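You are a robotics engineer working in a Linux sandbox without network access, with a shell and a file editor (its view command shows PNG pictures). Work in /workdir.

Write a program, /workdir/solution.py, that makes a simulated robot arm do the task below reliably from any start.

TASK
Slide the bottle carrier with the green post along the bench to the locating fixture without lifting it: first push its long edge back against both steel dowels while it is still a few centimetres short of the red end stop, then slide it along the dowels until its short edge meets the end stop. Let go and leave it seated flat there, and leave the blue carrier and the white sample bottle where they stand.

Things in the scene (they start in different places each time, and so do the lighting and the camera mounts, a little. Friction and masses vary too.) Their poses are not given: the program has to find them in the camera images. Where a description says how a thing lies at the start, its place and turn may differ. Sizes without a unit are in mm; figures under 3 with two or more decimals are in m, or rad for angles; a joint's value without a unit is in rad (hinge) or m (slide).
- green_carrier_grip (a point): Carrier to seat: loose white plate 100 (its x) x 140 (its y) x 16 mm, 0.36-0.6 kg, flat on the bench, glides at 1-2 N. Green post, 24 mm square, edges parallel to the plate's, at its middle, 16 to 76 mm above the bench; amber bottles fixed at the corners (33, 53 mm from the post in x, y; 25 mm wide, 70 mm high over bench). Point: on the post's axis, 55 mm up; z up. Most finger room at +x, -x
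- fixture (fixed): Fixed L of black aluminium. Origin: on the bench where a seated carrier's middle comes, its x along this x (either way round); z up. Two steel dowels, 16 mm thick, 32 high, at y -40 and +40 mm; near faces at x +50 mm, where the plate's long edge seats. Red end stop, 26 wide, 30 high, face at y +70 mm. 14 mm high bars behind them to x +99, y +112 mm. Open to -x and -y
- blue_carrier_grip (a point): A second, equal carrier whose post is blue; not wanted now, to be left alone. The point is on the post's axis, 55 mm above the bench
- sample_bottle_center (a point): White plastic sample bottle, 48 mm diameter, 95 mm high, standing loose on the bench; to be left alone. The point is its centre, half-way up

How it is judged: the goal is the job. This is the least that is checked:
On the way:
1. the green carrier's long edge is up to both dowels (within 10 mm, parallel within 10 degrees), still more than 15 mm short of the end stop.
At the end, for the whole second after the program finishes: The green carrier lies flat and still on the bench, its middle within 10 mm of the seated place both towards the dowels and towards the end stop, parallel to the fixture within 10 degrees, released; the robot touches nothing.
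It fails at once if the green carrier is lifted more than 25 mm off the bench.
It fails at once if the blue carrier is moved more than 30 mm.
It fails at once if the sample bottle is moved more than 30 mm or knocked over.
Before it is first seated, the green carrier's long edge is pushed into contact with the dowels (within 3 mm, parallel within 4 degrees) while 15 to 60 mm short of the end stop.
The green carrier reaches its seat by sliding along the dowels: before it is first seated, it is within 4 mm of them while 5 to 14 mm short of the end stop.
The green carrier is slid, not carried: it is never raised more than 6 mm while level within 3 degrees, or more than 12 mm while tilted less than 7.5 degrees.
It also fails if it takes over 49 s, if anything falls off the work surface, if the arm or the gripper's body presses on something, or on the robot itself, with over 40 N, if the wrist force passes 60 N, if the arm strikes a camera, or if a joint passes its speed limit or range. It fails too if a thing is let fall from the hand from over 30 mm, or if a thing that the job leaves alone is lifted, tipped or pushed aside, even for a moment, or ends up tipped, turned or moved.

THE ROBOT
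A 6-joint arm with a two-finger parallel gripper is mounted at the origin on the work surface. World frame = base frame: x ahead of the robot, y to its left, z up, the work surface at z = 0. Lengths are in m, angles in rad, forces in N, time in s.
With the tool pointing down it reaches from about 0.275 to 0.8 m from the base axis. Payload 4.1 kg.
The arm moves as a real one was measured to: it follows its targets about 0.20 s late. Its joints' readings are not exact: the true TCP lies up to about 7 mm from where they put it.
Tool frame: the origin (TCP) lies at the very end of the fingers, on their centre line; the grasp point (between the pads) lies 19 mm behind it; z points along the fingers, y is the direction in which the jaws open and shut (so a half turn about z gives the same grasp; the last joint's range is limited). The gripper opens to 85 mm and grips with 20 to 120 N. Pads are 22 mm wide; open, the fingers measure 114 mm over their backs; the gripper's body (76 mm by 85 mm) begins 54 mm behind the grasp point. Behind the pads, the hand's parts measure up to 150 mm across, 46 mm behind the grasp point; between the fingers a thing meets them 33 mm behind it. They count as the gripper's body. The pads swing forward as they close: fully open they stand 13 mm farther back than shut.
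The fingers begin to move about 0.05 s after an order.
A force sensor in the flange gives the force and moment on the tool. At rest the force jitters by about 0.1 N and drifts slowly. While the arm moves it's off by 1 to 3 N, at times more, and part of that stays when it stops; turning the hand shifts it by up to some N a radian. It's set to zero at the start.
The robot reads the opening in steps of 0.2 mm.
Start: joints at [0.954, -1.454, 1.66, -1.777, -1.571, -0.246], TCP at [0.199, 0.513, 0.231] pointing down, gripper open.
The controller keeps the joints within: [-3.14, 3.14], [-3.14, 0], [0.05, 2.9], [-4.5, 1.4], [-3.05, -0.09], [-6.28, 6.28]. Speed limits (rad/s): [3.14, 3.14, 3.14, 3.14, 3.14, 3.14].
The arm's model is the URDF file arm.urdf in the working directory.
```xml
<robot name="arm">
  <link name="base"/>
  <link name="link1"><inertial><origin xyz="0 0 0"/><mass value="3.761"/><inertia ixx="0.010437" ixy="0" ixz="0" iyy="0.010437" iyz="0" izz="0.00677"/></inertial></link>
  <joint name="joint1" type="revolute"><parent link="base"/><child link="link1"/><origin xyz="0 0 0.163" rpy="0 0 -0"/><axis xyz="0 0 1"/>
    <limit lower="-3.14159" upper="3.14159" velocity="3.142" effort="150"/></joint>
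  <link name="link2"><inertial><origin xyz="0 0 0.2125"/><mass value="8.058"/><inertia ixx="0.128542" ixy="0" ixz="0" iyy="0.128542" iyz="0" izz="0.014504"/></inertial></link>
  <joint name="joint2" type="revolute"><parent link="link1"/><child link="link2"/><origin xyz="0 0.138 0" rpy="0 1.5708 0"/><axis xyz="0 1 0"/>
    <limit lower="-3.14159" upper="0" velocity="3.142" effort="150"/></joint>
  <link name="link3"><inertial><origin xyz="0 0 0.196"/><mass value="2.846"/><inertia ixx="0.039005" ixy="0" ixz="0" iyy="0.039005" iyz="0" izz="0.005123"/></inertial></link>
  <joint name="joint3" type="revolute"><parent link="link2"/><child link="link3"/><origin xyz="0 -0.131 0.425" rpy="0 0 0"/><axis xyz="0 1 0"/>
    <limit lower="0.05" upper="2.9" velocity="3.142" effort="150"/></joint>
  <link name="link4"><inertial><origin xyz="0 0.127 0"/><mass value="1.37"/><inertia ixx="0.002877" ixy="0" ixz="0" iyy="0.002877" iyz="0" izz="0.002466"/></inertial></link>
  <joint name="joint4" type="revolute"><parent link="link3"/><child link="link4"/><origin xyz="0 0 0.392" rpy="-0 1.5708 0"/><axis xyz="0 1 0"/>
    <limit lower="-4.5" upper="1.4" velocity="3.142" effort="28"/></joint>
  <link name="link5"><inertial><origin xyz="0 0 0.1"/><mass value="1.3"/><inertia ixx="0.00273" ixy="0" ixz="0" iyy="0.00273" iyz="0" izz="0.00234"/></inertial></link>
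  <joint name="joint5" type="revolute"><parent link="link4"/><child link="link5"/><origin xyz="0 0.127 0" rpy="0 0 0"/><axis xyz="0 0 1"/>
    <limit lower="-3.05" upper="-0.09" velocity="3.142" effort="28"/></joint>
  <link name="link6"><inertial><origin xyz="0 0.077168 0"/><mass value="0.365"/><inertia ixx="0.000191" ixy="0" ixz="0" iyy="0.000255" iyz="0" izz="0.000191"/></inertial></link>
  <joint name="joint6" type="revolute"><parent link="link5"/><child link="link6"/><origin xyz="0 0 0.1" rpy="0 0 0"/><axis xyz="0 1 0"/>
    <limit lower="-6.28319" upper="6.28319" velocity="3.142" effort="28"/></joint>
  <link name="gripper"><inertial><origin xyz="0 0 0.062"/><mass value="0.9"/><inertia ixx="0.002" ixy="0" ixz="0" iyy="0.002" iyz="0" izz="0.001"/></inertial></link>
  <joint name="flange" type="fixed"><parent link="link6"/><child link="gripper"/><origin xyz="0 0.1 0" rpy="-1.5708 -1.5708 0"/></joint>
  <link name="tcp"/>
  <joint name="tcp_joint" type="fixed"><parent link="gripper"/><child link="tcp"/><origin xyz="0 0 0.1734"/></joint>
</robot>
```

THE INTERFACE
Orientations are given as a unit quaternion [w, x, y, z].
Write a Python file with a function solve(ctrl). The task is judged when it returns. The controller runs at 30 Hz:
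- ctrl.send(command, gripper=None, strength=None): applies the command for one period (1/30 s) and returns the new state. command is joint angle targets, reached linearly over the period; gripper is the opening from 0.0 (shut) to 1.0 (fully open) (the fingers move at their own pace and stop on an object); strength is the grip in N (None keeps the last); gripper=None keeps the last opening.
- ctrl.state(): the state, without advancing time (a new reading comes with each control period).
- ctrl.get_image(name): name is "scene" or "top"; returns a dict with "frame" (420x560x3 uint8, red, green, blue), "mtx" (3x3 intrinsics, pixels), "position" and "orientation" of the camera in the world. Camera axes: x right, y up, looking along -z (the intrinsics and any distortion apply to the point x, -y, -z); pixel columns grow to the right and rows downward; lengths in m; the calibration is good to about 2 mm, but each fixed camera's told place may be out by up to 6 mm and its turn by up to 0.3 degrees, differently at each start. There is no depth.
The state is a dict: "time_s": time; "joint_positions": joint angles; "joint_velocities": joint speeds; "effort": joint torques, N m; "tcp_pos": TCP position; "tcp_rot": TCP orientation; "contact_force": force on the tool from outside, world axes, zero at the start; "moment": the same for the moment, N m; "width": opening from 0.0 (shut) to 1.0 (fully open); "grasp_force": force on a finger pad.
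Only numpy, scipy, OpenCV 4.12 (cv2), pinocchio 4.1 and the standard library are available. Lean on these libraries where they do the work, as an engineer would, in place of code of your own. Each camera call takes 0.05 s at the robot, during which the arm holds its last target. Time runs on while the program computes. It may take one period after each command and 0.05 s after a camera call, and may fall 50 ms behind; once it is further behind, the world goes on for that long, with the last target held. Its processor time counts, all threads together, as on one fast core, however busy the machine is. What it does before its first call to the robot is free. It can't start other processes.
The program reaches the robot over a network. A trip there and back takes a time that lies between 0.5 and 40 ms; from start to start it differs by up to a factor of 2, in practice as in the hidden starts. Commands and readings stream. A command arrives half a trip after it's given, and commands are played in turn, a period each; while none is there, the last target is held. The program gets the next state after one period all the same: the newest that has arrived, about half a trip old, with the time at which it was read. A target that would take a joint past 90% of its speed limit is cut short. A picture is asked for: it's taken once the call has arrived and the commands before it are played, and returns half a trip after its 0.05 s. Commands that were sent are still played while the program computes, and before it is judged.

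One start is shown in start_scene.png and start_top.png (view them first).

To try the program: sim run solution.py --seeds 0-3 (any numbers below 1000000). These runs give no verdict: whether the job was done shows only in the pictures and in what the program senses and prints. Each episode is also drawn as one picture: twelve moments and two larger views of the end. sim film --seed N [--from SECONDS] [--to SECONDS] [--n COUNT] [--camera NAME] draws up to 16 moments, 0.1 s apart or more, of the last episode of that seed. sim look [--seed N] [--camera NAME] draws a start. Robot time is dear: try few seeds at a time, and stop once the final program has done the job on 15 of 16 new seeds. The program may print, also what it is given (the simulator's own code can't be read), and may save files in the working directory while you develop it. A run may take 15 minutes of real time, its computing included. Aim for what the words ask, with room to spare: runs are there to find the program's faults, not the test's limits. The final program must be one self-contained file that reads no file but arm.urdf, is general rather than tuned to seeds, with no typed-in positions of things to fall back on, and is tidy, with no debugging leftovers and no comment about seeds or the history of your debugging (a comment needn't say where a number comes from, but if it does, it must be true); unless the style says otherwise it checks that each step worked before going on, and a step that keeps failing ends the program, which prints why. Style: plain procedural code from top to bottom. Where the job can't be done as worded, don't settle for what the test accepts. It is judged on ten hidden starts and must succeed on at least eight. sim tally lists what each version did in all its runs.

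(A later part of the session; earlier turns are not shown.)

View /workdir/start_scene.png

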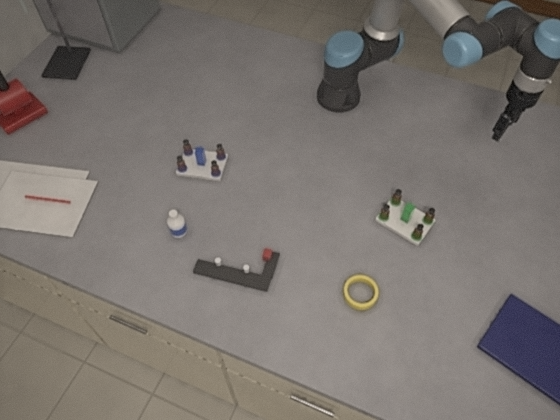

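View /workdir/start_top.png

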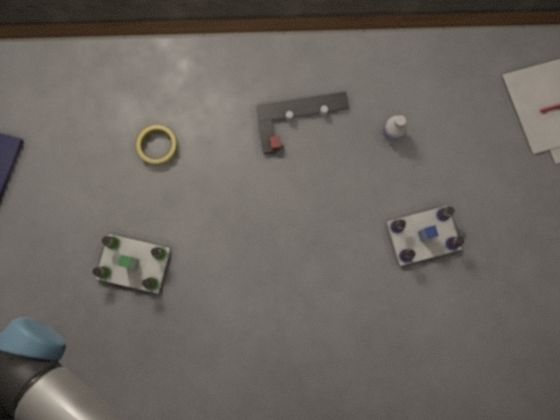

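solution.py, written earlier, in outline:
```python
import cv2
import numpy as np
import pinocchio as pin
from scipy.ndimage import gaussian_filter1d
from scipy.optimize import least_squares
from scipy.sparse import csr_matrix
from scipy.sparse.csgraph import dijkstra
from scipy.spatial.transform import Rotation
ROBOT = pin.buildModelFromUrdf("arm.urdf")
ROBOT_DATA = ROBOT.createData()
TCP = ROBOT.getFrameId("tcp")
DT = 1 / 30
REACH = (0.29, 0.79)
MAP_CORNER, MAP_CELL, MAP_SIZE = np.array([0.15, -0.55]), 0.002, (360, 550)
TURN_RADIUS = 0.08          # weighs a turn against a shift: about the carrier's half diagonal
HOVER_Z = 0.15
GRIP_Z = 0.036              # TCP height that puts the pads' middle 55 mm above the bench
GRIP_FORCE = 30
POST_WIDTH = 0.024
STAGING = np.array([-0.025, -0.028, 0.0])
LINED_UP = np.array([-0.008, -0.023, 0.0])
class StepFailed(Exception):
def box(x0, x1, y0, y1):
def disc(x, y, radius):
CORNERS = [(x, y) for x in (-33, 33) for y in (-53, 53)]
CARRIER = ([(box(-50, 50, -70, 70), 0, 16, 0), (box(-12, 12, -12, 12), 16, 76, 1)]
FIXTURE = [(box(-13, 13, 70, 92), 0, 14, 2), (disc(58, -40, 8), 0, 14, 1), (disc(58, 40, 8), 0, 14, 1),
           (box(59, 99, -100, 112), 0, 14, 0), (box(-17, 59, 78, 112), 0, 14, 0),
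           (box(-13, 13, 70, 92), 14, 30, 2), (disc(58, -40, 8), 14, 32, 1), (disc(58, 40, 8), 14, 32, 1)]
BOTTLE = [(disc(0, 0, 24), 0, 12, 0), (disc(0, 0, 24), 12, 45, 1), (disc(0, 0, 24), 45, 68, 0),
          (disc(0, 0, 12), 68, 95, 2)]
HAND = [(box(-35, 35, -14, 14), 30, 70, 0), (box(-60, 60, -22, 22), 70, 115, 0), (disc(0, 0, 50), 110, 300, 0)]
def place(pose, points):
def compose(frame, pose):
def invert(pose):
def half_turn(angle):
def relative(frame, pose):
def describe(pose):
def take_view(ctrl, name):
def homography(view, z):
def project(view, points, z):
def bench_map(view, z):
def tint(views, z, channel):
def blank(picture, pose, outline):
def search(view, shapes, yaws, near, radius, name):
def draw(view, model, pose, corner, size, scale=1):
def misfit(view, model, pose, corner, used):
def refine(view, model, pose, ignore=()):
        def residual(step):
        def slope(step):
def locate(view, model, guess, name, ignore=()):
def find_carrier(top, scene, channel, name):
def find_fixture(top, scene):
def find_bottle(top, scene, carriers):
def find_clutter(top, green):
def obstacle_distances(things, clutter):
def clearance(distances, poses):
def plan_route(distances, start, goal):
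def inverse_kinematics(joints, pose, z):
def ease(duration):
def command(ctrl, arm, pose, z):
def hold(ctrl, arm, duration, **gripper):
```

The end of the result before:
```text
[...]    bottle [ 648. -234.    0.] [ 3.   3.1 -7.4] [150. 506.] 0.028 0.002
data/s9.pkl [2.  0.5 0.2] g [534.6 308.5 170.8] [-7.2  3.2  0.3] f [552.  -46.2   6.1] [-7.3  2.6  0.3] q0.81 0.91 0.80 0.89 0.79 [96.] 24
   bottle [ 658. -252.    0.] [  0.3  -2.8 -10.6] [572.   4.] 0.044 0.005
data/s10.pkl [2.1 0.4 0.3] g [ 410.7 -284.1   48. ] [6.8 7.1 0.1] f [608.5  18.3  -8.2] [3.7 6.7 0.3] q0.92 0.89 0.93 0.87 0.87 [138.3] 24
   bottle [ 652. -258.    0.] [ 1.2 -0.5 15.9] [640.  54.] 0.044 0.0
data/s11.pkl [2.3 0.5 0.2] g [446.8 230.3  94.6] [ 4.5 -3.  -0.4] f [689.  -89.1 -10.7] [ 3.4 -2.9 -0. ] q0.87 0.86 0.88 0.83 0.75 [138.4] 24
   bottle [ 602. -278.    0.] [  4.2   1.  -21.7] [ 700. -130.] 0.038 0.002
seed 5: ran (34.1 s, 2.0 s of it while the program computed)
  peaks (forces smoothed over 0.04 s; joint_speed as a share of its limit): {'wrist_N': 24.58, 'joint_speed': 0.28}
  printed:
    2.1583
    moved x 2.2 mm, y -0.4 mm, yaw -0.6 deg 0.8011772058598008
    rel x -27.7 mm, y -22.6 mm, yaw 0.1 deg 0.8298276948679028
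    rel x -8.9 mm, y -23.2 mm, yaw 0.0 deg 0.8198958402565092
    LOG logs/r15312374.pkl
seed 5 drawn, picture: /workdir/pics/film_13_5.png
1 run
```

View /workdir/pics/film_13_5.png

```bash
cd /workdir; cat > dump.py <<'E'
import pickle,sys,numpy as np,cv2
from solution import *
np.set_printoptions(precision=2,suppress=True,linewidth=170)
log,ims,marks=pickle.load(open(sys.argv[1],'rb'));step=int(sys.argv[2]);lo=float(sys.argv[3]) if len(sys.argv)>3 else 0;hi=float(sys.argv[4]) if len(sys.argv)>4 else 99
M={}
for m,i in marks:M[i]=M.get(i,'')+m+' '
for i,(q,s) in enumerate(log):
    if not lo<=s['time_s']<=hi: continue
    if i in M:print('--',M[i])
    if i%step==0:
        pin.framesForwardKinematics(ROBOT,ROBOT_DATA,q);T=ROBOT_DATA.oMf[TCP];p=T.translation
        print('%.2f'%s['time_s'],p*1000,'%.2f'%np.degrees(np.arctan2(T.rotation[1,1],T.rotation[0,1])),(s['tcp_pos']-p)*1000,'F',s['contact_force'],'M',s['moment'],'%.1f %.1f'%(s['width']*85,s['grasp_force']))
E
python dump.py logs/r15312374.pkl 4 4
python - <<'E'
import pickle,cv2,numpy as np
log,ims,marks=pickle.load(open('/workdir/logs/r15312374.pkl','rb'))
L=[cv2.resize(im['frame'][110:310,(200 if n=='scene' else 150):(400 if n=='scene' else 350),::-1],None,fx=2.2,fy=2.2,interpolation=cv2.INTER_CUBIC) for n,i,im in ims[6::3]]
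while len(L)%4:L.append(L[0]*0)
cv2.imwrite('/workdir/v.png',np.vstack([np.hstack(L[i:i+4]) for i in range(0,len(L),4)]))
E
```

View /workdir/v.png

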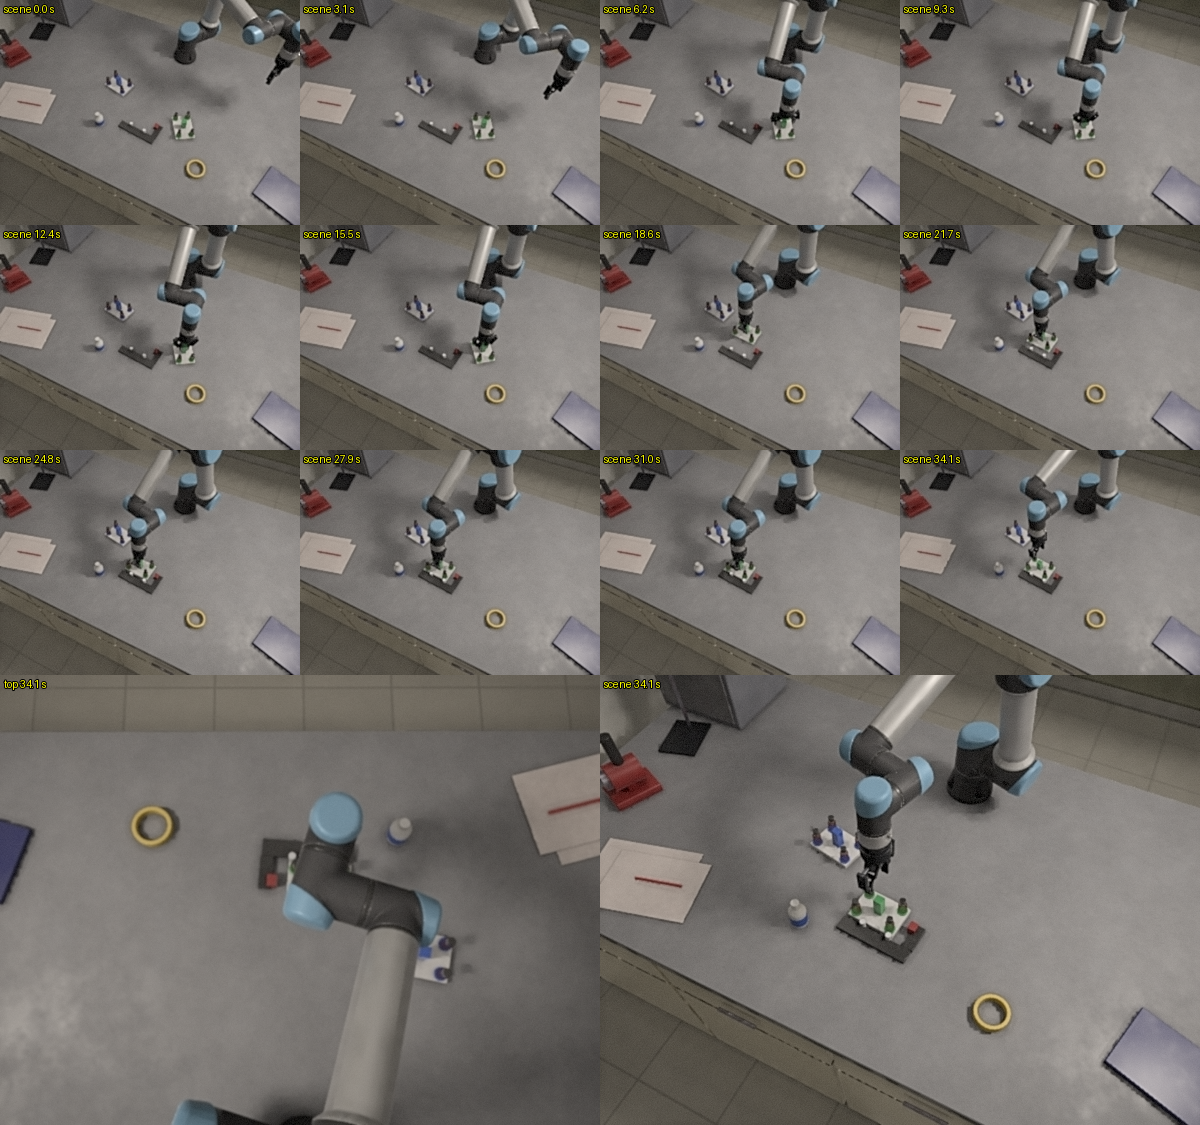

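```text
4.06 [512.96 189.71 150.  ] -58.31 [-3.05  8.6   1.52] F [ 2.12 -0.45  0.54] M [-0.09 -0.13 -0.02] 85.1 0.0
-- down 
4.19 [512.97 189.69 149.83] -58.31 [-0.91  2.6   0.62] F [ 1.47 -0.2   0.2 ] M [-0.05 -0.1  -0.03] 85.1 0.0
4.33 [512.97 189.69 147.9 ] -58.31 [-0.23  0.71  2.07] F [ 1.81 -0.05  0.18] M [-0.02 -0.1  -0.02] 85.1 0.0
4.46 [512.97 189.69 142.32] -58.31 [-0.03  0.19  6.24] F [1.76 0.71 0.8 ] M [ 0.01 -0.08 -0.05] 85.1 0.0
4.59 [512.97 189.69 132.13] -58.31 [ 0.04  0.06 12.32] F [ 2.44 -0.8   0.6 ] M [-0.05 -0.09  0.01] 85.1 0.0
4.72 [512.97 189.69 117.56] -58.31 [ 0.14  0.04 18.86] F [ 2.   -0.44  0.57] M [-0.04 -0.1  -0.01] 85.1 0.0
4.86 [512.97 189.69  99.96] -58.31 [ 0.21  0.03 24.1 ] F [1.48 0.45 0.94] M [-0.03 -0.1  -0.04] 85.1 0.0
4.99 [512.97 189.69  81.47] -58.31 [ 0.27  0.04 26.8 ] F [ 1.15 -0.2   0.06] M [-0.02 -0.07 -0.02] 85.1 0.0
5.12 [512.97 189.69  64.45] -58.31 [ 0.28  0.04 26.2 ] F [2.47 0.09 0.48] M [-0.03 -0.1  -0.01] 85.1 0.0
5.26 [512.97 189.69  50.88] -58.31 [ 0.24  0.03 22.49] F [ 2.52 -0.21  0.03] M [-0.01 -0.11 -0.03] 85.1 0.0
5.39 [512.97 189.69  41.87] -58.31 [ 0.14  0.01 16.6 ] F [ 2.27  0.49 -0.97] M [-0.02 -0.11 -0.03] 85.1 0.0
5.53 [512.97 189.69  37.34] -58.31 [ 0.04 -0.   10.07] F [ 1.96 -0.28 -0.25] M [-0.05 -0.09 -0.02] 85.1 0.0
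5.66 [512.97 189.69  36.05] -58.31 [ 0.   -0.    4.61] F [ 1.65 -0.6  -0.45] M [-0.04 -0.1  -0.01] 85.1 0.0
5.79 [512.97 189.69  36.  ] -58.31 [-0.04 -0.01  1.46] F [ 2.04 -0.62  0.22] M [-0.03 -0.08 -0.  ] 85.1 0.0
5.92 [512.97 189.69  36.  ] -58.31 [-0.02 -0.    0.4 ] F [ 1.91 -0.34  0.23] M [-0.03 -0.09 -0.01] 85.1 0.0
6.06 [512.97 189.69  36.  ] -58.31 [-0.01  0.    0.11] F [ 2.1  -0.06  0.22] M [-0.02 -0.11 -0.03] 85.1 0.0
6.19 [512.97 189.69  36.  ] -58.31 [-0.    0.    0.03] F [ 1.93 -0.39  0.54] M [-0.03 -0.11 -0.04] 85.1 0.0
6.33 [512.97 189.69  36.  ] -58.31 [-0.    0.    0.01] F [1.88 0.08 0.39] M [-0.01 -0.1  -0.02] 85.1 0.0
-- grip 
6.63 [512.97 189.69  36.  ] -58.31 [0.01 0.   0.01] F [ 1.92 -0.11  0.38] M [-0.01 -0.11 -0.03] 76.3 0.0
6.77 [512.97 189.69  36.  ] -58.31 [-0.  0. -0.] F [ 1.97 -0.27  0.34] M [-0.02 -0.11 -0.02] 57.6 0.0
6.90 [512.97 189.69  36.  ] -58.31 [-0.  0. -0.] F [ 1.88 -0.06  0.4 ] M [-0.03 -0.12 -0.03] 37.3 0.0
7.03 [512.97 189.69  36.  ] -58.31 [ 0.25 -0.01  0.27] F [ 1.4  -0.2   2.39] M [-0.2  -0.32 -0.02] 23.6 29.3
7.17 [512.97 189.69  36.  ] -58.31 [ 0.25 -0.    0.27] F [1.24 0.12 3.06] M [-0.22 -0.3  -0.01] 23.6 29.4
7.30 [512.97 189.69  36.  ] -58.31 [ 0.25 -0.01  0.27] F [ 1.81 -0.2   2.84] M [-0.21 -0.29 -0.02] 23.6 29.4
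7.43 [512.97 189.69  36.  ] -58.31 [ 0.25 -0.01  0.27] F [ 1.7  -0.23  2.89] M [-0.22 -0.3  -0.02] 23.6 29.4
7.57 [512.97 189.69  36.  ] -58.31 [ 0.25 -0.    0.27] F [ 1.53 -0.23  2.9 ] M [-0.21 -0.29 -0.02] 23.6 29.4
7.70 [512.97 189.69  36.  ] -58.31 [ 0.25 -0.01  0.27] F [ 1.67 -0.16  2.73] M [-0.22 -0.3  -0.03] 23.6 29.4
7.83 [512.97 189.69  36.  ] -58.31 [ 0.25 -0.    0.27] F [ 1.64 -0.01  3.  ] M [-0.22 -0.29 -0.02] 23.6 29.4
7.97 [512.97 189.69  36.  ] -58.31 [ 0.25 -0.    0.27] F [2.04 0.05 2.63] M [-0.22 -0.29 -0.01] 23.6 29.4
-- zdown 
8.53 [512.97 189.69  36.  ] -58.31 [ 0.25 -0.    0.27] F [ 1.48 -0.04  2.75] M [-0.22 -0.29 -0.01] 23.6 29.4
8.67 [512.97 189.69  35.95] -58.31 [ 0.25 -0.01  0.31] F [ 1.71 -0.14  2.86] M [-0.21 -0.28 -0.02] 23.6 29.4
8.80 [512.97 189.69  35.84] -58.31 [ 0.25 -0.01  0.41] F [ 1.28 -0.12  3.57] M [-0.24 -0.17 -0.02] 23.6 29.5
8.93 [512.97 189.69  35.67] -58.31 [0.25 0.01 0.55] F [-0.38 -0.25  5.42] M [-0.27  0.1  -0.02] 23.6 29.9
9.07 [512.97 189.69  35.5 ] -58.31 [0.27 0.03 0.68] F [-1.21 -0.    7.29] M [-0.28  0.3  -0.05] 23.6 30.5
9.20 [512.97 189.69  35.37] -58.31 [0.33 0.05 0.77] F [-1.36  0.1   9.3 ] M [-0.29  0.44 -0.08] 23.6 31.0
9.33 [512.97 189.69  35.31] -58.31 [0.4  0.06 0.79] F [-1.98  0.06 11.19] M [-0.33  0.56 -0.1 ] 23.6 31.4
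9.47 [512.97 189.69  35.3 ] -58.31 [0.44 0.07 0.79] F [-2.14  0.61 11.95] M [-0.36  0.63 -0.1 ] 23.6 31.5
9.60 [512.97 189.69  35.3 ] -58.31 [0.46 0.07 0.79] F [-1.94 -0.24 12.51] M [-0.37  0.65 -0.1 ] 23.6 31.5
9.73 [512.97 189.69  35.3 ] -58.31 [0.46 0.07 0.79] F [-2.55 -0.15 12.69] M [-0.38  0.69 -0.1 ] 23.6 31.5
9.87 [512.97 189.69  35.3 ] -58.31 [0.46 0.07 0.79] F [-2.52  0.23 12.88] M [-0.38  0.69 -0.1 ] 23.6 31.5
10.00 [512.97 189.69  35.3 ] -58.31 [0.46 0.07 0.79] F [-2.62  0.13 12.59] M [-0.38  0.67 -0.11] 23.6 31.5
-- zup 
10.13 [512.97 189.69  35.3 ] -58.31 [0.47 0.07 0.79] F [-2.28  0.15 12.68] M [-0.37  0.68 -0.1 ] 23.6 31.5
10.27 [512.97 189.69  35.31] -58.31 [0.46 0.07 0.78] F [-2.62  0.32 12.23] M [-0.37  0.69 -0.09] 23.6 31.5
10.40 [512.97 189.69  35.35] -58.31 [0.46 0.07 0.74] F [-2.39  0.08 12.06] M [-0.36  0.64 -0.11] 23.6 31.5
10.53 [512.97 189.69  35.42] -58.31 [0.46 0.07 0.67] F [-1.74  0.2  11.29] M [-0.33  0.55 -0.09] 23.6 31.5
10.67 [512.97 189.69  35.54] -58.31 [0.46 0.07 0.57] F [-1.25  0.25  9.8 ] M [-0.29  0.34 -0.1 ] 23.6 31.4
10.80 [512.97 189.69  35.71] -58.31 [0.46 0.06 0.43] F [0.2  0.2  8.15] M [-0.24  0.02 -0.08] 23.6 31.0
10.93 [512.97 189.69  35.9 ] -58.31 [0.45 0.04 0.27] F [1.76 0.31 5.55] M [-0.2  -0.35 -0.08] 23.6 30.4
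11.07 [512.97 189.69  36.12] -58.31 [ 0.41 -0.    0.1 ] F [2.77 0.03 2.83] M [-0.23 -0.61  0.  ] 23.6 29.5
11.20 [512.97 189.69  36.34] -58.31 [ 0.31 -0.04 -0.06] F [ 3.24 -0.11  1.05] M [-0.25 -0.63  0.03] 23.6 29.2
11.33 [512.97 189.69  36.55] -58.31 [ 0.17 -0.05 -0.21] F [ 3.2  -0.65 -0.29] M [-0.21 -0.52  0.01] 23.6 29.3
11.47 [512.97 189.69  36.72] -58.31 [ 0.02 -0.05 -0.32] F [ 2.55  0.07 -1.42] M [-0.13 -0.39 -0.  ] 23.6 29.4
11.60 [512.97 189.69  36.85] -58.31 [-0.1  -0.04 -0.38] F [ 1.78 -0.02 -2.73] M [-0.06 -0.29 -0.03] 23.6 29.4
11.73 [512.97 189.69  36.94] -58.31 [-0.19 -0.02 -0.4 ] F [ 2.44 -0.25 -3.08] M [-0.04 -0.19 -0.03] 23.6 29.4
11.87 [512.97 189.69  36.98] -58.31 [-0.24 -0.03 -0.39] F [ 1.94 -0.17 -3.51] M [-0.04 -0.15 -0.03] 23.6 29.5
12.00 [512.97 189.69  37.  ] -58.31 [-0.27 -0.03 -0.37] F [ 1.94 -0.32 -4.12] M [-0.03 -0.11 -0.03] 23.6 29.5
12.13 [512.97 189.69  37.  ] -58.31 [-0.28 -0.03 -0.35] F [ 1.99 -0.43 -4.14] M [-0.03 -0.11 -0.02] 23.6 29.5
12.27 [512.97 189.69  37.  ] -58.31 [-0.28 -0.03 -0.34] F [ 1.93 -0.08 -3.68] M [-0.03 -0.12 -0.03] 23.6 29.5
12.40 [512.97 189.69  37.  ] -58.31 [-0.28 -0.03 -0.33] F [ 1.94 -0.27 -3.81] M [-0.04 -0.11 -0.02] 23.6 29.5
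12.53 [512.97 189.69  37.  ] -58.31 [-0.28 -0.03 -0.33] F [ 1.93 -0.33 -3.9 ] M [-0.03 -0.1  -0.02] 23.6 29.5
12.67 [512.97 189.69  37.  ] -58.31 [-0.28 -0.03 -0.33] F [ 1.52 -0.47 -3.97] M [-0.04 -0.1  -0.03] 23.6 29.5
-- zback 
12.80 [512.97 189.69  36.99] -58.31 [-0.28 -0.03 -0.33] F [ 2.22 -0.31 -4.1 ] M [-0.03 -0.12 -0.03] 23.6 29.5
12.93 [512.97 189.69  36.93] -58.31 [-0.28 -0.03 -0.27] F [ 1.91 -0.29 -4.21] M [-0.03 -0.12 -0.01] 23.6 29.5
13.07 [512.97 189.69  36.77] -58.31 [-0.28 -0.03 -0.15] F [ 1.81 -0.25 -3.91] M [-0.04 -0.12 -0.02] 23.6 29.5
13.20 [512.97 189.69  36.53] -58.31 [-0.24 -0.03  0.01] F [ 1.82 -0.15 -3.47] M [-0.05 -0.11 -0.03] 23.6 29.6
13.33 [512.97 189.69  36.28] -58.31 [-0.16 -0.01  0.17] F [ 1.62 -0.23 -1.21] M [-0.07 -0.07 -0.03] 23.6 29.9
13.47 [512.97 189.69  36.1 ] -58.31 [-0.05  0.01  0.28] F [ 0.86 -0.47  1.18] M [-0.12  0.03 -0.04] 23.6 30.5
13.60 [512.97 189.69  36.01] -58.31 [0.04 0.03 0.31] F [-0.08  0.09  2.89] M [-0.15  0.13 -0.07] 23.6 30.9
13.73 [512.97 189.69  36.  ] -58.31 [0.1  0.03 0.29] F [-0.5  -0.15  4.13] M [-0.19  0.18 -0.06] 23.6 31.1
13.87 [512.97 189.69  36.  ] -58.31 [0.13 0.03 0.28] F [-0.06  0.07  4.07] M [-0.19  0.2  -0.06] 23.6 31.2
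14.00 [512.97 189.69  36.  ] -58.31 [0.13 0.04 0.28] F [-0.41 -0.14  4.62] M [-0.2   0.24 -0.06] 23.6 31.3
14.13 [512.97 189.69  36.  ] -58.31 [0.12 0.04 0.27] F [-0.24 -0.06  3.95] M [-0.2   0.25 -0.07] 23.6 31.3
14.27 [512.97 189.69  36.  ] -58.31 [0.13 0.04 0.27] F [-0.51 -0.46  4.56] M [-0.2   0.27 -0.07] 23.6 31.3
-- route 
14.40 [512.97 189.69  36.  ] -58.31 [0.13 0.04 0.27] F [-0.22  0.05  4.82] M [-0.21  0.25 -0.07] 23.6 31.3
14.53 [512.91 189.63  36.  ] -58.27 [0.18 0.1  0.28] F [-0.73 -0.08  4.58] M [-0.19  0.24 -0.07] 23.6 31.3
14.67 [512.72 189.4   36.  ] -58.11 [0.37 0.3  0.27] F [0.77 0.08 3.55] M [-0.09 -0.02 -0.08] 23.6 31.3
14.80 [512.3 188.9  36. ] -57.77 [0.73 0.65 0.28] F [1.82 0.38 2.74] M [-0.02 -0.3  -0.03] 23.6 30.9
14.93 [511.55 188.02  36.  ] -57.18 [1.18 1.16 0.28] F [1.94 0.7  2.59] M [ 0.03 -0.4   0.  ] 23.6 30.6
15.07 [510.4  186.67  36.  ] -56.26 [1.73 1.79 0.28] F [1.92 0.81 2.47] M [ 0.06 -0.42 -0.  ] 23.6 30.6
15.20 [508.79 184.76  36.  ] -54.97 [2.38 2.57 0.27] F [1.75 1.3  2.26] M [ 0.05 -0.4  -0.01] 23.6 30.6
15.33 [506.63 182.22  36.  ] -53.25 [3.14 3.46 0.26] F [2.56 1.27 1.54] M [ 0.05 -0.44 -0.01] 23.6 30.5
15.47 [503.85 178.94  36.  ] -50.99 [3.96 4.49 0.21] F [1.82 1.59 1.36] M [ 0.06 -0.38 -0.01] 23.6 30.4
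15.60 [500.41 174.88  36.  ] -48.19 [4.92 5.62 0.19] F [2.36 1.81 0.65] M [ 0.05 -0.37 -0.02] 23.6 30.3
15.73 [496.26 169.95  36.  ] -44.75 [5.94 6.87 0.17] F [2.26 1.09 0.76] M [ 0.03 -0.33 -0.01] 23.6 30.3
15.87 [491.37 164.11  36.  ] -40.63 [7.02 8.2  0.15] F [2.25 0.54 1.28] M [ 0.02 -0.28 -0.01] 23.6 30.2
16.00 [485.79 157.22  36.  ] -35.76 [8.06 9.69 0.12] F [1.47 0.55 0.92] M [ 0.   -0.21  0.03] 23.6 30.1
16.13 [479.69 149.29  36.  ] -30.32 [ 8.9  11.24  0.1 ] F [1.46 0.9  0.51] M [ 0.02 -0.12  0.01] 23.6 30.0
16.27 [473.38 140.32  36.  ] -24.54 [ 9.38 12.79  0.07] F [1.15 1.1  0.54] M [ 0.01 -0.05  0.01] 23.6 30.0
16.40 [467.34 130.35  36.  ] -18.89 [ 9.28 14.3   0.07] F [0.6  0.55 0.24] M [-0.   -0.05  0.01] 23.6 29.9
16.53 [462.11 119.47  36.  ] -13.89 [ 8.43 15.72  0.07] F [ 0.22  1.35 -0.01] M [-0.01 -0.05  0.  ] 23.6 29.9
16.67 [458.09 107.81  36.  ] -9.99 [ 6.94 16.97  0.07] F [-0.31  1.22 -0.08] M [ 0.01 -0.05  0.01] 23.6 29.9
16.80 [455.39  95.5   36.  ] -7.34 [ 5.14 18.06  0.06] F [-1.21  1.05  0.5 ] M [-0.03 -0.06  0.02] 23.6 29.8
16.93 [454.    82.66  36.  ] -5.97 [ 3.25 18.97  0.05] F [-0.27  0.77  0.51] M [-0.02 -0.07  0.03] 23.6 29.8
17.07 [453.34  69.41  36.  ] -5.30 [ 1.84 19.69  0.04] F [-0.33  0.74  0.15] M [-0.02 -0.07  0.02] 23.6 29.8
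17.20 [453.1   55.89  36.  ] -5.03 [ 0.94 20.22  0.03] F [-0.22  0.68 -0.62] M [-0.02 -0.1   0.02] 23.6 29.7
17.33 [453.13  42.22  36.  ] -4.96 [ 0.43 20.55  0.06] F [-0.24  0.9   0.86] M [-0.01 -0.12  0.03] 23.6 29.7
17.47 [453.44  28.54  36.  ] -4.94 [-0.04 20.69  0.05] F [-0.69  0.65 -0.45] M [-0.04 -0.12  0.04] 23.6 29.7
17.60 [454.26  15.    36.  ] -4.94 [-0.7  20.6   0.04] F [-0.83  0.58  0.12] M [-0.04 -0.09  0.02] 23.6 29.7
17.73 [456.18   1.8   36.  ] -4.94 [-1.99 20.24  0.04] F [-0.22  0.86  0.11] M [-0.07 -0.08  0.04] 23.6 29.7
17.87 [459.51 -10.81  36.  ] -4.94 [-3.89 19.53  0.05] F [-0.76  0.15 -0.55] M [-0.06 -0.06  0.03] 23.6 29.8
18.00 [464.51 -22.45  36.  ] -4.94 [-6.25 18.35  0.05] F [-0.73  0.37  0.08] M [-0.07 -0.03  0.02] 23.6 29.8
18.13 [471.28 -32.54  36.  ] -4.94 [-8.78 16.43  0.03] F [-1.26  0.49  0.52] M [-0.08  0.06 -0.01] 23.6 29.9
18.27 [479.23 -40.62  36.  ] -4.94 [-10.88  13.75   0.06] F [-1.49  0.73  0.35] M [-0.09  0.1  -0.01] 23.6 29.9
18.40 [487.69 -46.47  36.  ] -4.94 [-12.14  10.54   0.09] F [-1.85  0.25  1.44] M [-0.15  0.17 -0.03] 23.6 30.0
18.53 [496.09 -50.12  36.  ] -4.94 [-12.54   7.2    0.11] F [-1.24 -0.22  1.06] M [-0.2   0.22 -0.03] 23.6 30.1
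18.67 [504.03 -51.93  36.  ] -4.94 [-12.2    4.15   0.13] F [-2.31 -0.12  1.5 ] M [-0.25  0.34 -0.07] 23.6 30.2
18.80 [511.26 -52.16  36.  ] -4.94 [-11.36   1.59   0.15] F [-2.46 -0.26  2.32] M [-0.39  0.35 -0.07] 23.6 30.3
18.93 [517.64 -51.39  36.  ] -4.94 [-10.22  -0.38   0.16] F [-2.25 -0.46  2.63] M [-0.48  0.4  -0.09] 23.6 30.4
19.07 [523.13 -50.36  36.  ] -4.94 [-8.93 -1.38  0.17] F [-2.81 -0.54  2.99] M [-0.58  0.42 -0.1 ] 23.6 30.4
19.20 [527.74 -48.99  36.  ] -4.94 [-7.58 -2.02  0.24] F [-2.09 -0.48  2.15] M [-0.54  0.3  -0.09] 23.6 30.0
19.33 [531.51 -47.85  36.  ] -4.94 [-6.29 -2.01  0.2 ] F [-2.28 -1.25  2.66] M [-0.64  0.32 -0.09] 23.6 30.2
19.47 [534.5  -46.74  36.  ] -4.94 [-5.05 -1.96  0.21] F [-2.12 -1.03  2.99] M [-0.72  0.32 -0.08] 23.6 30.2
19.60 [536.76 -45.9   36.  ] -4.94 [-3.9  -1.69  0.22] F [-1.91 -1.3   3.06] M [-0.73  0.31 -0.09] 23.6 30.2
19.73 [538.39 -45.3   36.  ] -4.94 [-2.88 -1.36  0.23] F [-2.08 -1.15  3.97] M [-0.74  0.32 -0.09] 23.6 30.2
19.87 [539.48 -44.89  36.  ] -4.94 [-1.98 -1.04  0.24] F [-2.35 -1.52  3.73] M [-0.75  0.34 -0.11] 23.6 30.2
20.00 [540.13 -44.65  36.  ] -4.94 [-1.24 -0.77  0.24] F [-1.96 -1.37  3.51] M [-0.76  0.33 -0.1 ] 23.6 30.2
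20.13 [540.44 -44.54  36.  ] -4.94 [-0.64 -0.56  0.25] F [-2.28 -1.27  3.49] M [-0.77  0.32 -0.09] 23.6 30.2
20.27 [540.54 -44.5   36.  ] -4.94 [-0.23 -0.4   0.25] F [-2.54 -1.56  3.47] M [-0.77  0.34 -0.11] 23.6 30.2
20.40 [540.55 -44.49  36.  ] -4.94 [ 0.   -0.32  0.26] F [-2.22 -1.45  3.64] M [-0.77  0.34 -0.12] 23.6 30.2
20.53 [540.55 -44.49  36.  ] -4.94 [ 0.09 -0.29  0.26] F [-2.38 -1.56  3.53] M [-0.76  0.34 -0.1 ] 23.6 30.2
20.67 [540.55 -44.49  36.  ] -4.94 [ 0.11 -0.28  0.26] F [-2.71 -1.48  3.08] M [-0.77  0.34 -0.1 ] 23.6 30.2
20.80 [540.55 -44.49  36.  ] -4.94 [ 0.12 -0.27  0.26] F [-2.46 -1.38  3.54] M [-0.77  0.35 -0.11] 23.6 30.2
20.93 [540.55 -44.49  36.  ] -4.94 [ 0.11 -0.27  0.26] F [-2.21 -1.22  3.57] M [-0.77  0.36 -0.1 ] 23.6 30.2
-- line 
21.48 [540.67 -44.51  36.  ] -4.94 [ 0.   -0.26  0.26] F [-2.46 -1.46  3.54] M [-0.77  0.36 -0.12] 23.6 30.2
21.62 [541.89 -44.63  36.  ] -4.95 [-1.12 -0.13  0.26] F [-2.75 -1.31  3.82] M [-0.67  0.42 -0.1 ] 23.6 30.2
21.75 [545.03 -44.95  36.  ] -4.97 [-3.43  0.19  0.24] F [-2.64 -0.62  4.  ] M [-0.47  0.39 -0.1 ] 23.6 29.9
21.88 [549.7  -45.42  36.  ] -5.00 [-5.79  0.45  0.24] F [-2.6   0.1   3.67] M [-0.42  0.39 -0.1 ] 23.6 29.9
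22.02 [554.57 -45.91  36.  ] -5.03 [-6.82  0.55  0.26] F [-2.36 -0.42  3.86] M [-0.44  0.38 -0.09] 23.6 30.0
22.15 [558.18 -46.27  36.  ] -5.05 [-5.91  0.45  0.28] F [-2.59  0.49  4.63] M [-0.42  0.37 -0.11] 23.6 30.0
22.28 [559.85 -46.44  36.  ] -5.07 [-3.61  0.21  0.3 ] F [-2.34  0.58  4.25] M [-0.44  0.37 -0.1 ] 23.6 30.0
22.42 [560.12 -46.47  36.  ] -5.07 [-1.37 -0.02  0.3 ] F [-2.32 -0.22  4.71] M [-0.47  0.4  -0.11] 23.6 30.1
22.55 [560.12 -46.47  36.  ] -5.07 [-0.3  -0.13  0.31] F [-3.04 -0.2   4.52] M [-0.47  0.4  -0.1 ] 23.6 30.1
22.68 [560.12 -46.47  36.  ] -5.07 [ 0.03 -0.16  0.33] F [-3.13 -0.02  4.79] M [-0.47  0.4  -0.1 ] 23.6 30.1
22.82 [560.12 -46.47  36.  ] -5.07 [ 0.12 -0.17  0.33] F [-3.14 -0.08  4.46] M [-0.47  0.41 -0.1 ] 23.6 30.1
22.95 [560.12 -46.47  36.  ] -5.07 [ 0.15 -0.17  0.32] F [-2.88  0.19  4.73] M [-0.49  0.41 -0.12] 23.6 30.1
-- line 
23.42 [560.12 -46.47  36.  ] -5.07 [ 0.15 -0.17  0.32] F [-3.12  0.05  4.46] M [-0.47  0.41 -0.11] 23.6 30.1
23.55 [560.16 -46.46  36.  ] -5.07 [ 0.12 -0.18  0.33] F [-3.38 -0.03  4.74] M [-0.48  0.42 -0.1 ] 23.6 30.1
23.68 [560.29 -46.44  36.  ] -5.07 [ 0.01 -0.2   0.32] F [-2.95 -0.39  4.39] M [-0.49  0.4  -0.12] 23.6 30.1
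23.82 [560.5  -46.41  36.  ] -5.08 [-0.1  -0.23  0.33] F [-3.03 -0.19  4.41] M [-0.52  0.4  -0.1 ] 23.6 30.1
23.95 [560.74 -46.37  36.  ] -5.08 [-0.18 -0.25  0.32] F [-3.17 -0.61  4.48] M [-0.58  0.39 -0.11] 23.6 30.1
24.08 [560.93 -46.34  36.  ] -5.09 [-0.15 -0.26  0.32] F [-3.18 -0.95  4.15] M [-0.6   0.39 -0.11] 23.6 30.1
24.22 [561.04 -46.33  36.  ] -5.09 [-0.05 -0.25  0.33] F [-2.94 -0.85  4.56] M [-0.61  0.38 -0.11] 23.6 30.0
24.35 [561.06 -46.32  36.  ] -5.09 [ 0.07 -0.24  0.33] F [-3.2  -0.96  4.37] M [-0.61  0.4  -0.1 ] 23.6 30.0
24.48 [561.06 -46.32  36.  ] -5.09 [ 0.13 -0.23  0.32] F [-3.07 -0.94  4.51] M [-0.62  0.39 -0.1 ] 23.6 30.0
24.62 [561.06 -46.32  36.  ] -5.09 [ 0.15 -0.23  0.32] F [-3.01 -0.98  4.02] M [-0.61  0.37 -0.1 ] 23.6 30.0
24.75 [561.06 -46.32  36.  ] -5.09 [ 0.16 -0.23  0.32] F [-3.05 -0.79  4.07] M [-0.62  0.37 -0.1 ] 23.6 30.0
24.88 [561.06 -46.32  36.  ] -5.09 [ 0.16 -0.23  0.32] F [-2.61 -1.2   4.36] M [-0.62  0.37 -0.1 ] 23.6 30.0
-- push 
25.02 [561.06 -46.32  36.  ] -5.09 [ 0.16 -0.23  0.32] F [-2.8  -0.76  4.47] M [-0.62  0.39 -0.1 ] 23.6 30.0
25.15 [561.06 -46.32  36.  ] -5.09 [ 0.16 -0.23  0.32] F [-3.13 -0.78  3.85] M [-0.62  0.39 -0.11] 23.6 30.0
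25.28 [561.06 -46.32  36.  ] -5.09 [ 0.16 -0.23  0.32] F [-2.93 -1.17  4.31] M [-0.62  0.38 -0.1 ] 23.6 30.0
25.42 [561.46 -46.36  36.  ] -5.09 [-0.21 -0.19  0.32] F [-3.32 -0.9   4.65] M [-0.61  0.4  -0.12] 23.6 30.0
25.55 [561.86 -46.39  36.  ] -5.09 [-0.37 -0.16  0.33] F [-3.32 -0.8   4.27] M [-0.55  0.42 -0.1 ] 23.6 30.0
25.68 [562.26 -46.42  36.  ] -5.09 [-0.43 -0.14  0.33] F [-3.06 -0.47  4.74] M [-0.51  0.41 -0.09] 23.6 30.1
25.82 [562.66 -46.45  36.  ] -5.09 [-0.43 -0.13  0.34] F [-3.51 -0.32  4.64] M [-0.5   0.42 -0.1 ] 23.6 30.1
25.95 [563.05 -46.48  36.  ] -5.09 [-0.44 -0.13  0.34] F [-3.18 -0.61  4.53] M [-0.49  0.42 -0.11] 23.6 30.1
26.08 [563.45 -46.52  36.  ] -5.09 [-0.44 -0.12  0.34] F [-3.24 -0.17  4.55] M [-0.48  0.42 -0.11] 23.6 30.1
26.22 [563.85 -46.55  36.  ] -5.09 [-0.44 -0.13  0.34] F [-2.57  0.02  5.09] M [-0.49  0.42 -0.09] 23.6 30.1
26.35 [564.25 -46.58  36.  ] -5.09 [-0.44 -0.12  0.34] F [-3.06 -0.2   4.58] M [-0.49  0.4  -0.11] 23.6 30.1
26.48 [564.65 -46.61  36.  ] -5.09 [-0.44 -0.13  0.35] F [-2.96 -0.17  4.75] M [-0.48  0.41 -0.1 ] 23.6 30.1
26.62 [565.05 -46.64  36.  ] -5.09 [-0.44 -0.12  0.34] F [-2.68 -0.26  4.86] M [-0.47  0.4  -0.11] 23.6 30.1
26.75 [565.45 -46.68  36.  ] -5.09 [-0.43 -0.13  0.35] F [-2.94 -0.11  5.05] M [-0.48  0.42 -0.11] 23.6 30.1
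26.88 [565.85 -46.71  36.  ] -5.09 [-0.43 -0.13  0.35] F [-3.25  0.04  4.97] M [-0.47  0.42 -0.12] 23.6 30.1
27.02 [566.24 -46.74  36.  ] -5.09 [-0.43 -0.13  0.35] F [-2.69  0.07  4.69] M [-0.47  0.41 -0.11] 23.6 30.1
27.15 [566.64 -46.77  36.  ] -5.09 [-0.43 -0.13  0.36] F [-2.41  0.29  4.87] M [-0.46  0.39 -0.1 ] 23.6 30.1
27.28 [567.04 -46.8   36.  ] -5.09 [-0.43 -0.13  0.36] F [-3.1  -0.    4.84] M [-0.49  0.42 -0.12] 23.6 30.1
27.42 [567.44 -46.84  36.  ] -5.09 [-0.42 -0.13  0.36] F [-2.76 -0.34  4.86] M [-0.49  0.42 -0.1 ] 23.6 30.1
27.55 [567.84 -46.87  36.  ] -5.09 [-0.43 -0.14  0.36] F [-3.21 -0.23  4.96] M [-0.48  0.42 -0.11] 23.6 30.1
27.68 [568.24 -46.9   36.  ] -5.09 [-0.42 -0.13  0.36] F [-3.13 -0.37  5.13] M [-0.49  0.43 -0.11] 23.6 30.1
27.82 [568.64 -46.93  36.  ] -5.09 [-0.43 -0.13  0.36] F [-3.23 -0.3   4.61] M [-0.48  0.41 -0.11] 23.6 30.1
27.95 [569.04 -46.96  36.  ] -5.09 [-0.43 -0.14  0.37] F [-4.46 -0.22  5.61] M [-0.42  0.76 -0.09] 23.6 30.3
28.08 [569.43 -47.    36.  ] -5.09 [-0.69 -0.11  0.38] F [-10.03   0.46  10.46] M [-0.26  2.17 -0.11] 23.6 30.9
-- hit 
28.22 [569.53 -47.    36.  ] -5.09 [-0.66 -0.11  0.41] F [-15.2    1.03  14.93] M [-0.12  3.49 -0.08] 23.6 31.6
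28.35 [569.53 -47.    36.  ] -5.09 [-0.59 -0.12  0.43] F [-17.43   1.19  16.45] M [-0.06  4.06 -0.08] 23.6 31.9
28.48 [569.53 -47.    36.  ] -5.09 [-0.57 -0.12  0.45] F [-18.14   0.97  17.02] M [-0.03  4.24 -0.1 ] 23.6 32.0
28.62 [569.53 -47.    36.  ] -5.09 [-0.57 -0.12  0.44] F [-18.52   1.19  17.07] M [-0.03  4.28 -0.08] 23.6 32.0
28.75 [569.53 -47.    36.  ] -5.09 [-0.56 -0.12  0.45] F [-18.14   1.34  17.15] M [-0.04  4.3  -0.08] 23.6 32.0
28.88 [569.53 -47.    36.  ] -5.09 [-0.56 -0.12  0.45] F [-17.98   1.18  16.96] M [-0.04  4.32 -0.09] 23.6 32.0
-- push2 
29.18 [569.56 -46.7   36.  ] -5.09 [-0.59 -0.41  0.44] F [-18.37   0.96  16.83] M [-0.08  4.28 -0.09] 23.6 32.0
29.32 [569.59 -46.31  36.  ] -5.09 [-0.6  -0.76  0.44] F [-17.82  -0.56  16.56] M [-0.47  4.22 -0.12] 23.6 32.2
29.45 [569.62 -45.91  36.  ] -5.09 [-0.6  -1.04  0.45] F [-17.73  -2.81  15.84] M [-0.96  4.17 -0.19] 23.6 32.6
29.58 [569.65 -45.51  36.  ] -5.09 [-0.6  -1.28  0.45] F [-17.4   -4.63  15.49] M [-1.49  4.12 -0.28] 23.6 33.1
29.72 [569.69 -45.11  36.  ] -5.09 [-0.6  -1.51  0.46] F [-17.42  -6.45  14.96] M [-1.95  4.06 -0.38] 23.6 33.7
-- hit 
29.85 [569.7  -44.91  36.  ] -5.09 [-0.59 -1.53  0.46] F [-17.66  -8.71  14.56] M [-2.34  4.13 -0.4 ] 23.6 33.9
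29.98 [569.7  -44.91  36.  ] -5.09 [-0.57 -1.3   0.46] F [-17.42  -8.53  15.02] M [-2.35  4.1  -0.4 ] 23.6 33.9
30.12 [569.7  -44.91  36.  ] -5.09 [-0.57 -1.2   0.46] F [-17.19  -8.49  14.53] M [-2.37  4.11 -0.39] 23.6 33.9
30.25 [569.7  -44.91  36.  ] -5.09 [-0.56 -1.2   0.46] F [-17.35  -9.04  14.56] M [-2.41  4.11 -0.39] 23.6 33.9
30.38 [569.7  -44.91  36.  ] -5.09 [-0.56 -1.2   0.46] F [-17.67  -8.41  14.51] M [-2.41  4.12 -0.38] 23.6 33.9
30.52 [569.7  -44.91  36.  ] -5.09 [-0.56 -1.2   0.46] F [-17.55  -8.67  14.55] M [-2.42  4.12 -0.38] 23.6 33.9
-- push2 open 
30.82 [569.7  -44.91  36.  ] -5.09 [-0.55 -1.18  0.46] F [-8.57 -5.52  6.48] M [-1.03  1.96 -0.07] 24.1 6.0
30.96 [569.7  -44.91  36.  ] -5.09 [-0.   -0.06  0.06] F [-0.44 -0.83 -0.23] M [-0.05  0.02  0.03] 42.9 0.0
31.09 [569.7  -44.91  36.  ] -5.09 [-0.   -0.    0.01] F [-0.51 -0.68 -0.23] M [-0.05  0.02  0.  ] 62.6 0.0
31.23 [569.7  -44.91  36.  ] -5.09 [ 0.01 -0.01  0.  ] F [-0.39 -0.71 -0.37] M [-0.05  0.03  0.01] 67.9 0.0
31.36 [569.7  -44.91  36.  ] -5.09 [ 0. -0.  0.] F [-0.45 -0.7  -0.72] M [-0.05  0.02  0.01] 67.9 0.0
31.49 [569.7  -44.91  36.  ] -5.09 [-0. -0. -0.] F [-0.59 -0.76 -0.38] M [-0.06  0.02  0.02] 67.9 0.0
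31.62 [569.7  -44.91  36.12] -5.09 [-0.   -0.   -0.12] F [-0.26 -0.88 -0.41] M [-0.05  0.03  0.02] 67.9 0.0
31.76 [569.7  -44.91  39.04] -5.09 [-0.03  0.01 -2.89] F [-0.67 -1.08 -0.27] M [-0.08  0.04  0.02] 67.9 0.0
31.89 [569.7  -44.91  48.81] -5.09 [ -0.08   0.01 -10.69] F [-0.47 -1.3  -0.78] M [-0.08  0.02  0.03] 67.9 0.0
32.02 [569.7  -44.91  66.58] -5.09 [ -0.1    0.02 -21.49] F [-0.34 -0.67 -0.47] M [-0.06  0.02  0.02] 67.9 0.0
32.16 [569.7  -44.91  89.92] -5.09 [  0.01  -0.01 -30.92] F [-0.1  -1.06 -1.22] M [-0.05  0.03  0.02] 67.9 0.0
32.29 [569.7  -44.91 113.94] -5.09 [  0.23  -0.08 -34.9 ] F [-0.04 -0.55 -0.1 ] M [-0.09  0.02  0.04] 67.9 0.0
32.42 [569.7  -44.91 133.46] -5.09 [  0.41  -0.13 -31.69] F [-0.74 -0.28 -0.28] M [-0.09  0.05  0.03] 67.9 0.0
32.56 [569.7  -44.91 145.27] -5.09 [  0.45  -0.14 -22.69] F [-0.6  -0.31  0.24] M [-0.08  0.03  0.01] 67.9 0.0
32.69 [569.7  -44.91 149.61] -5.09 [  0.35  -0.1  -11.94] F [-0.54 -0.77  0.35] M [-0.04  0.    0.01] 67.9 0.0
```

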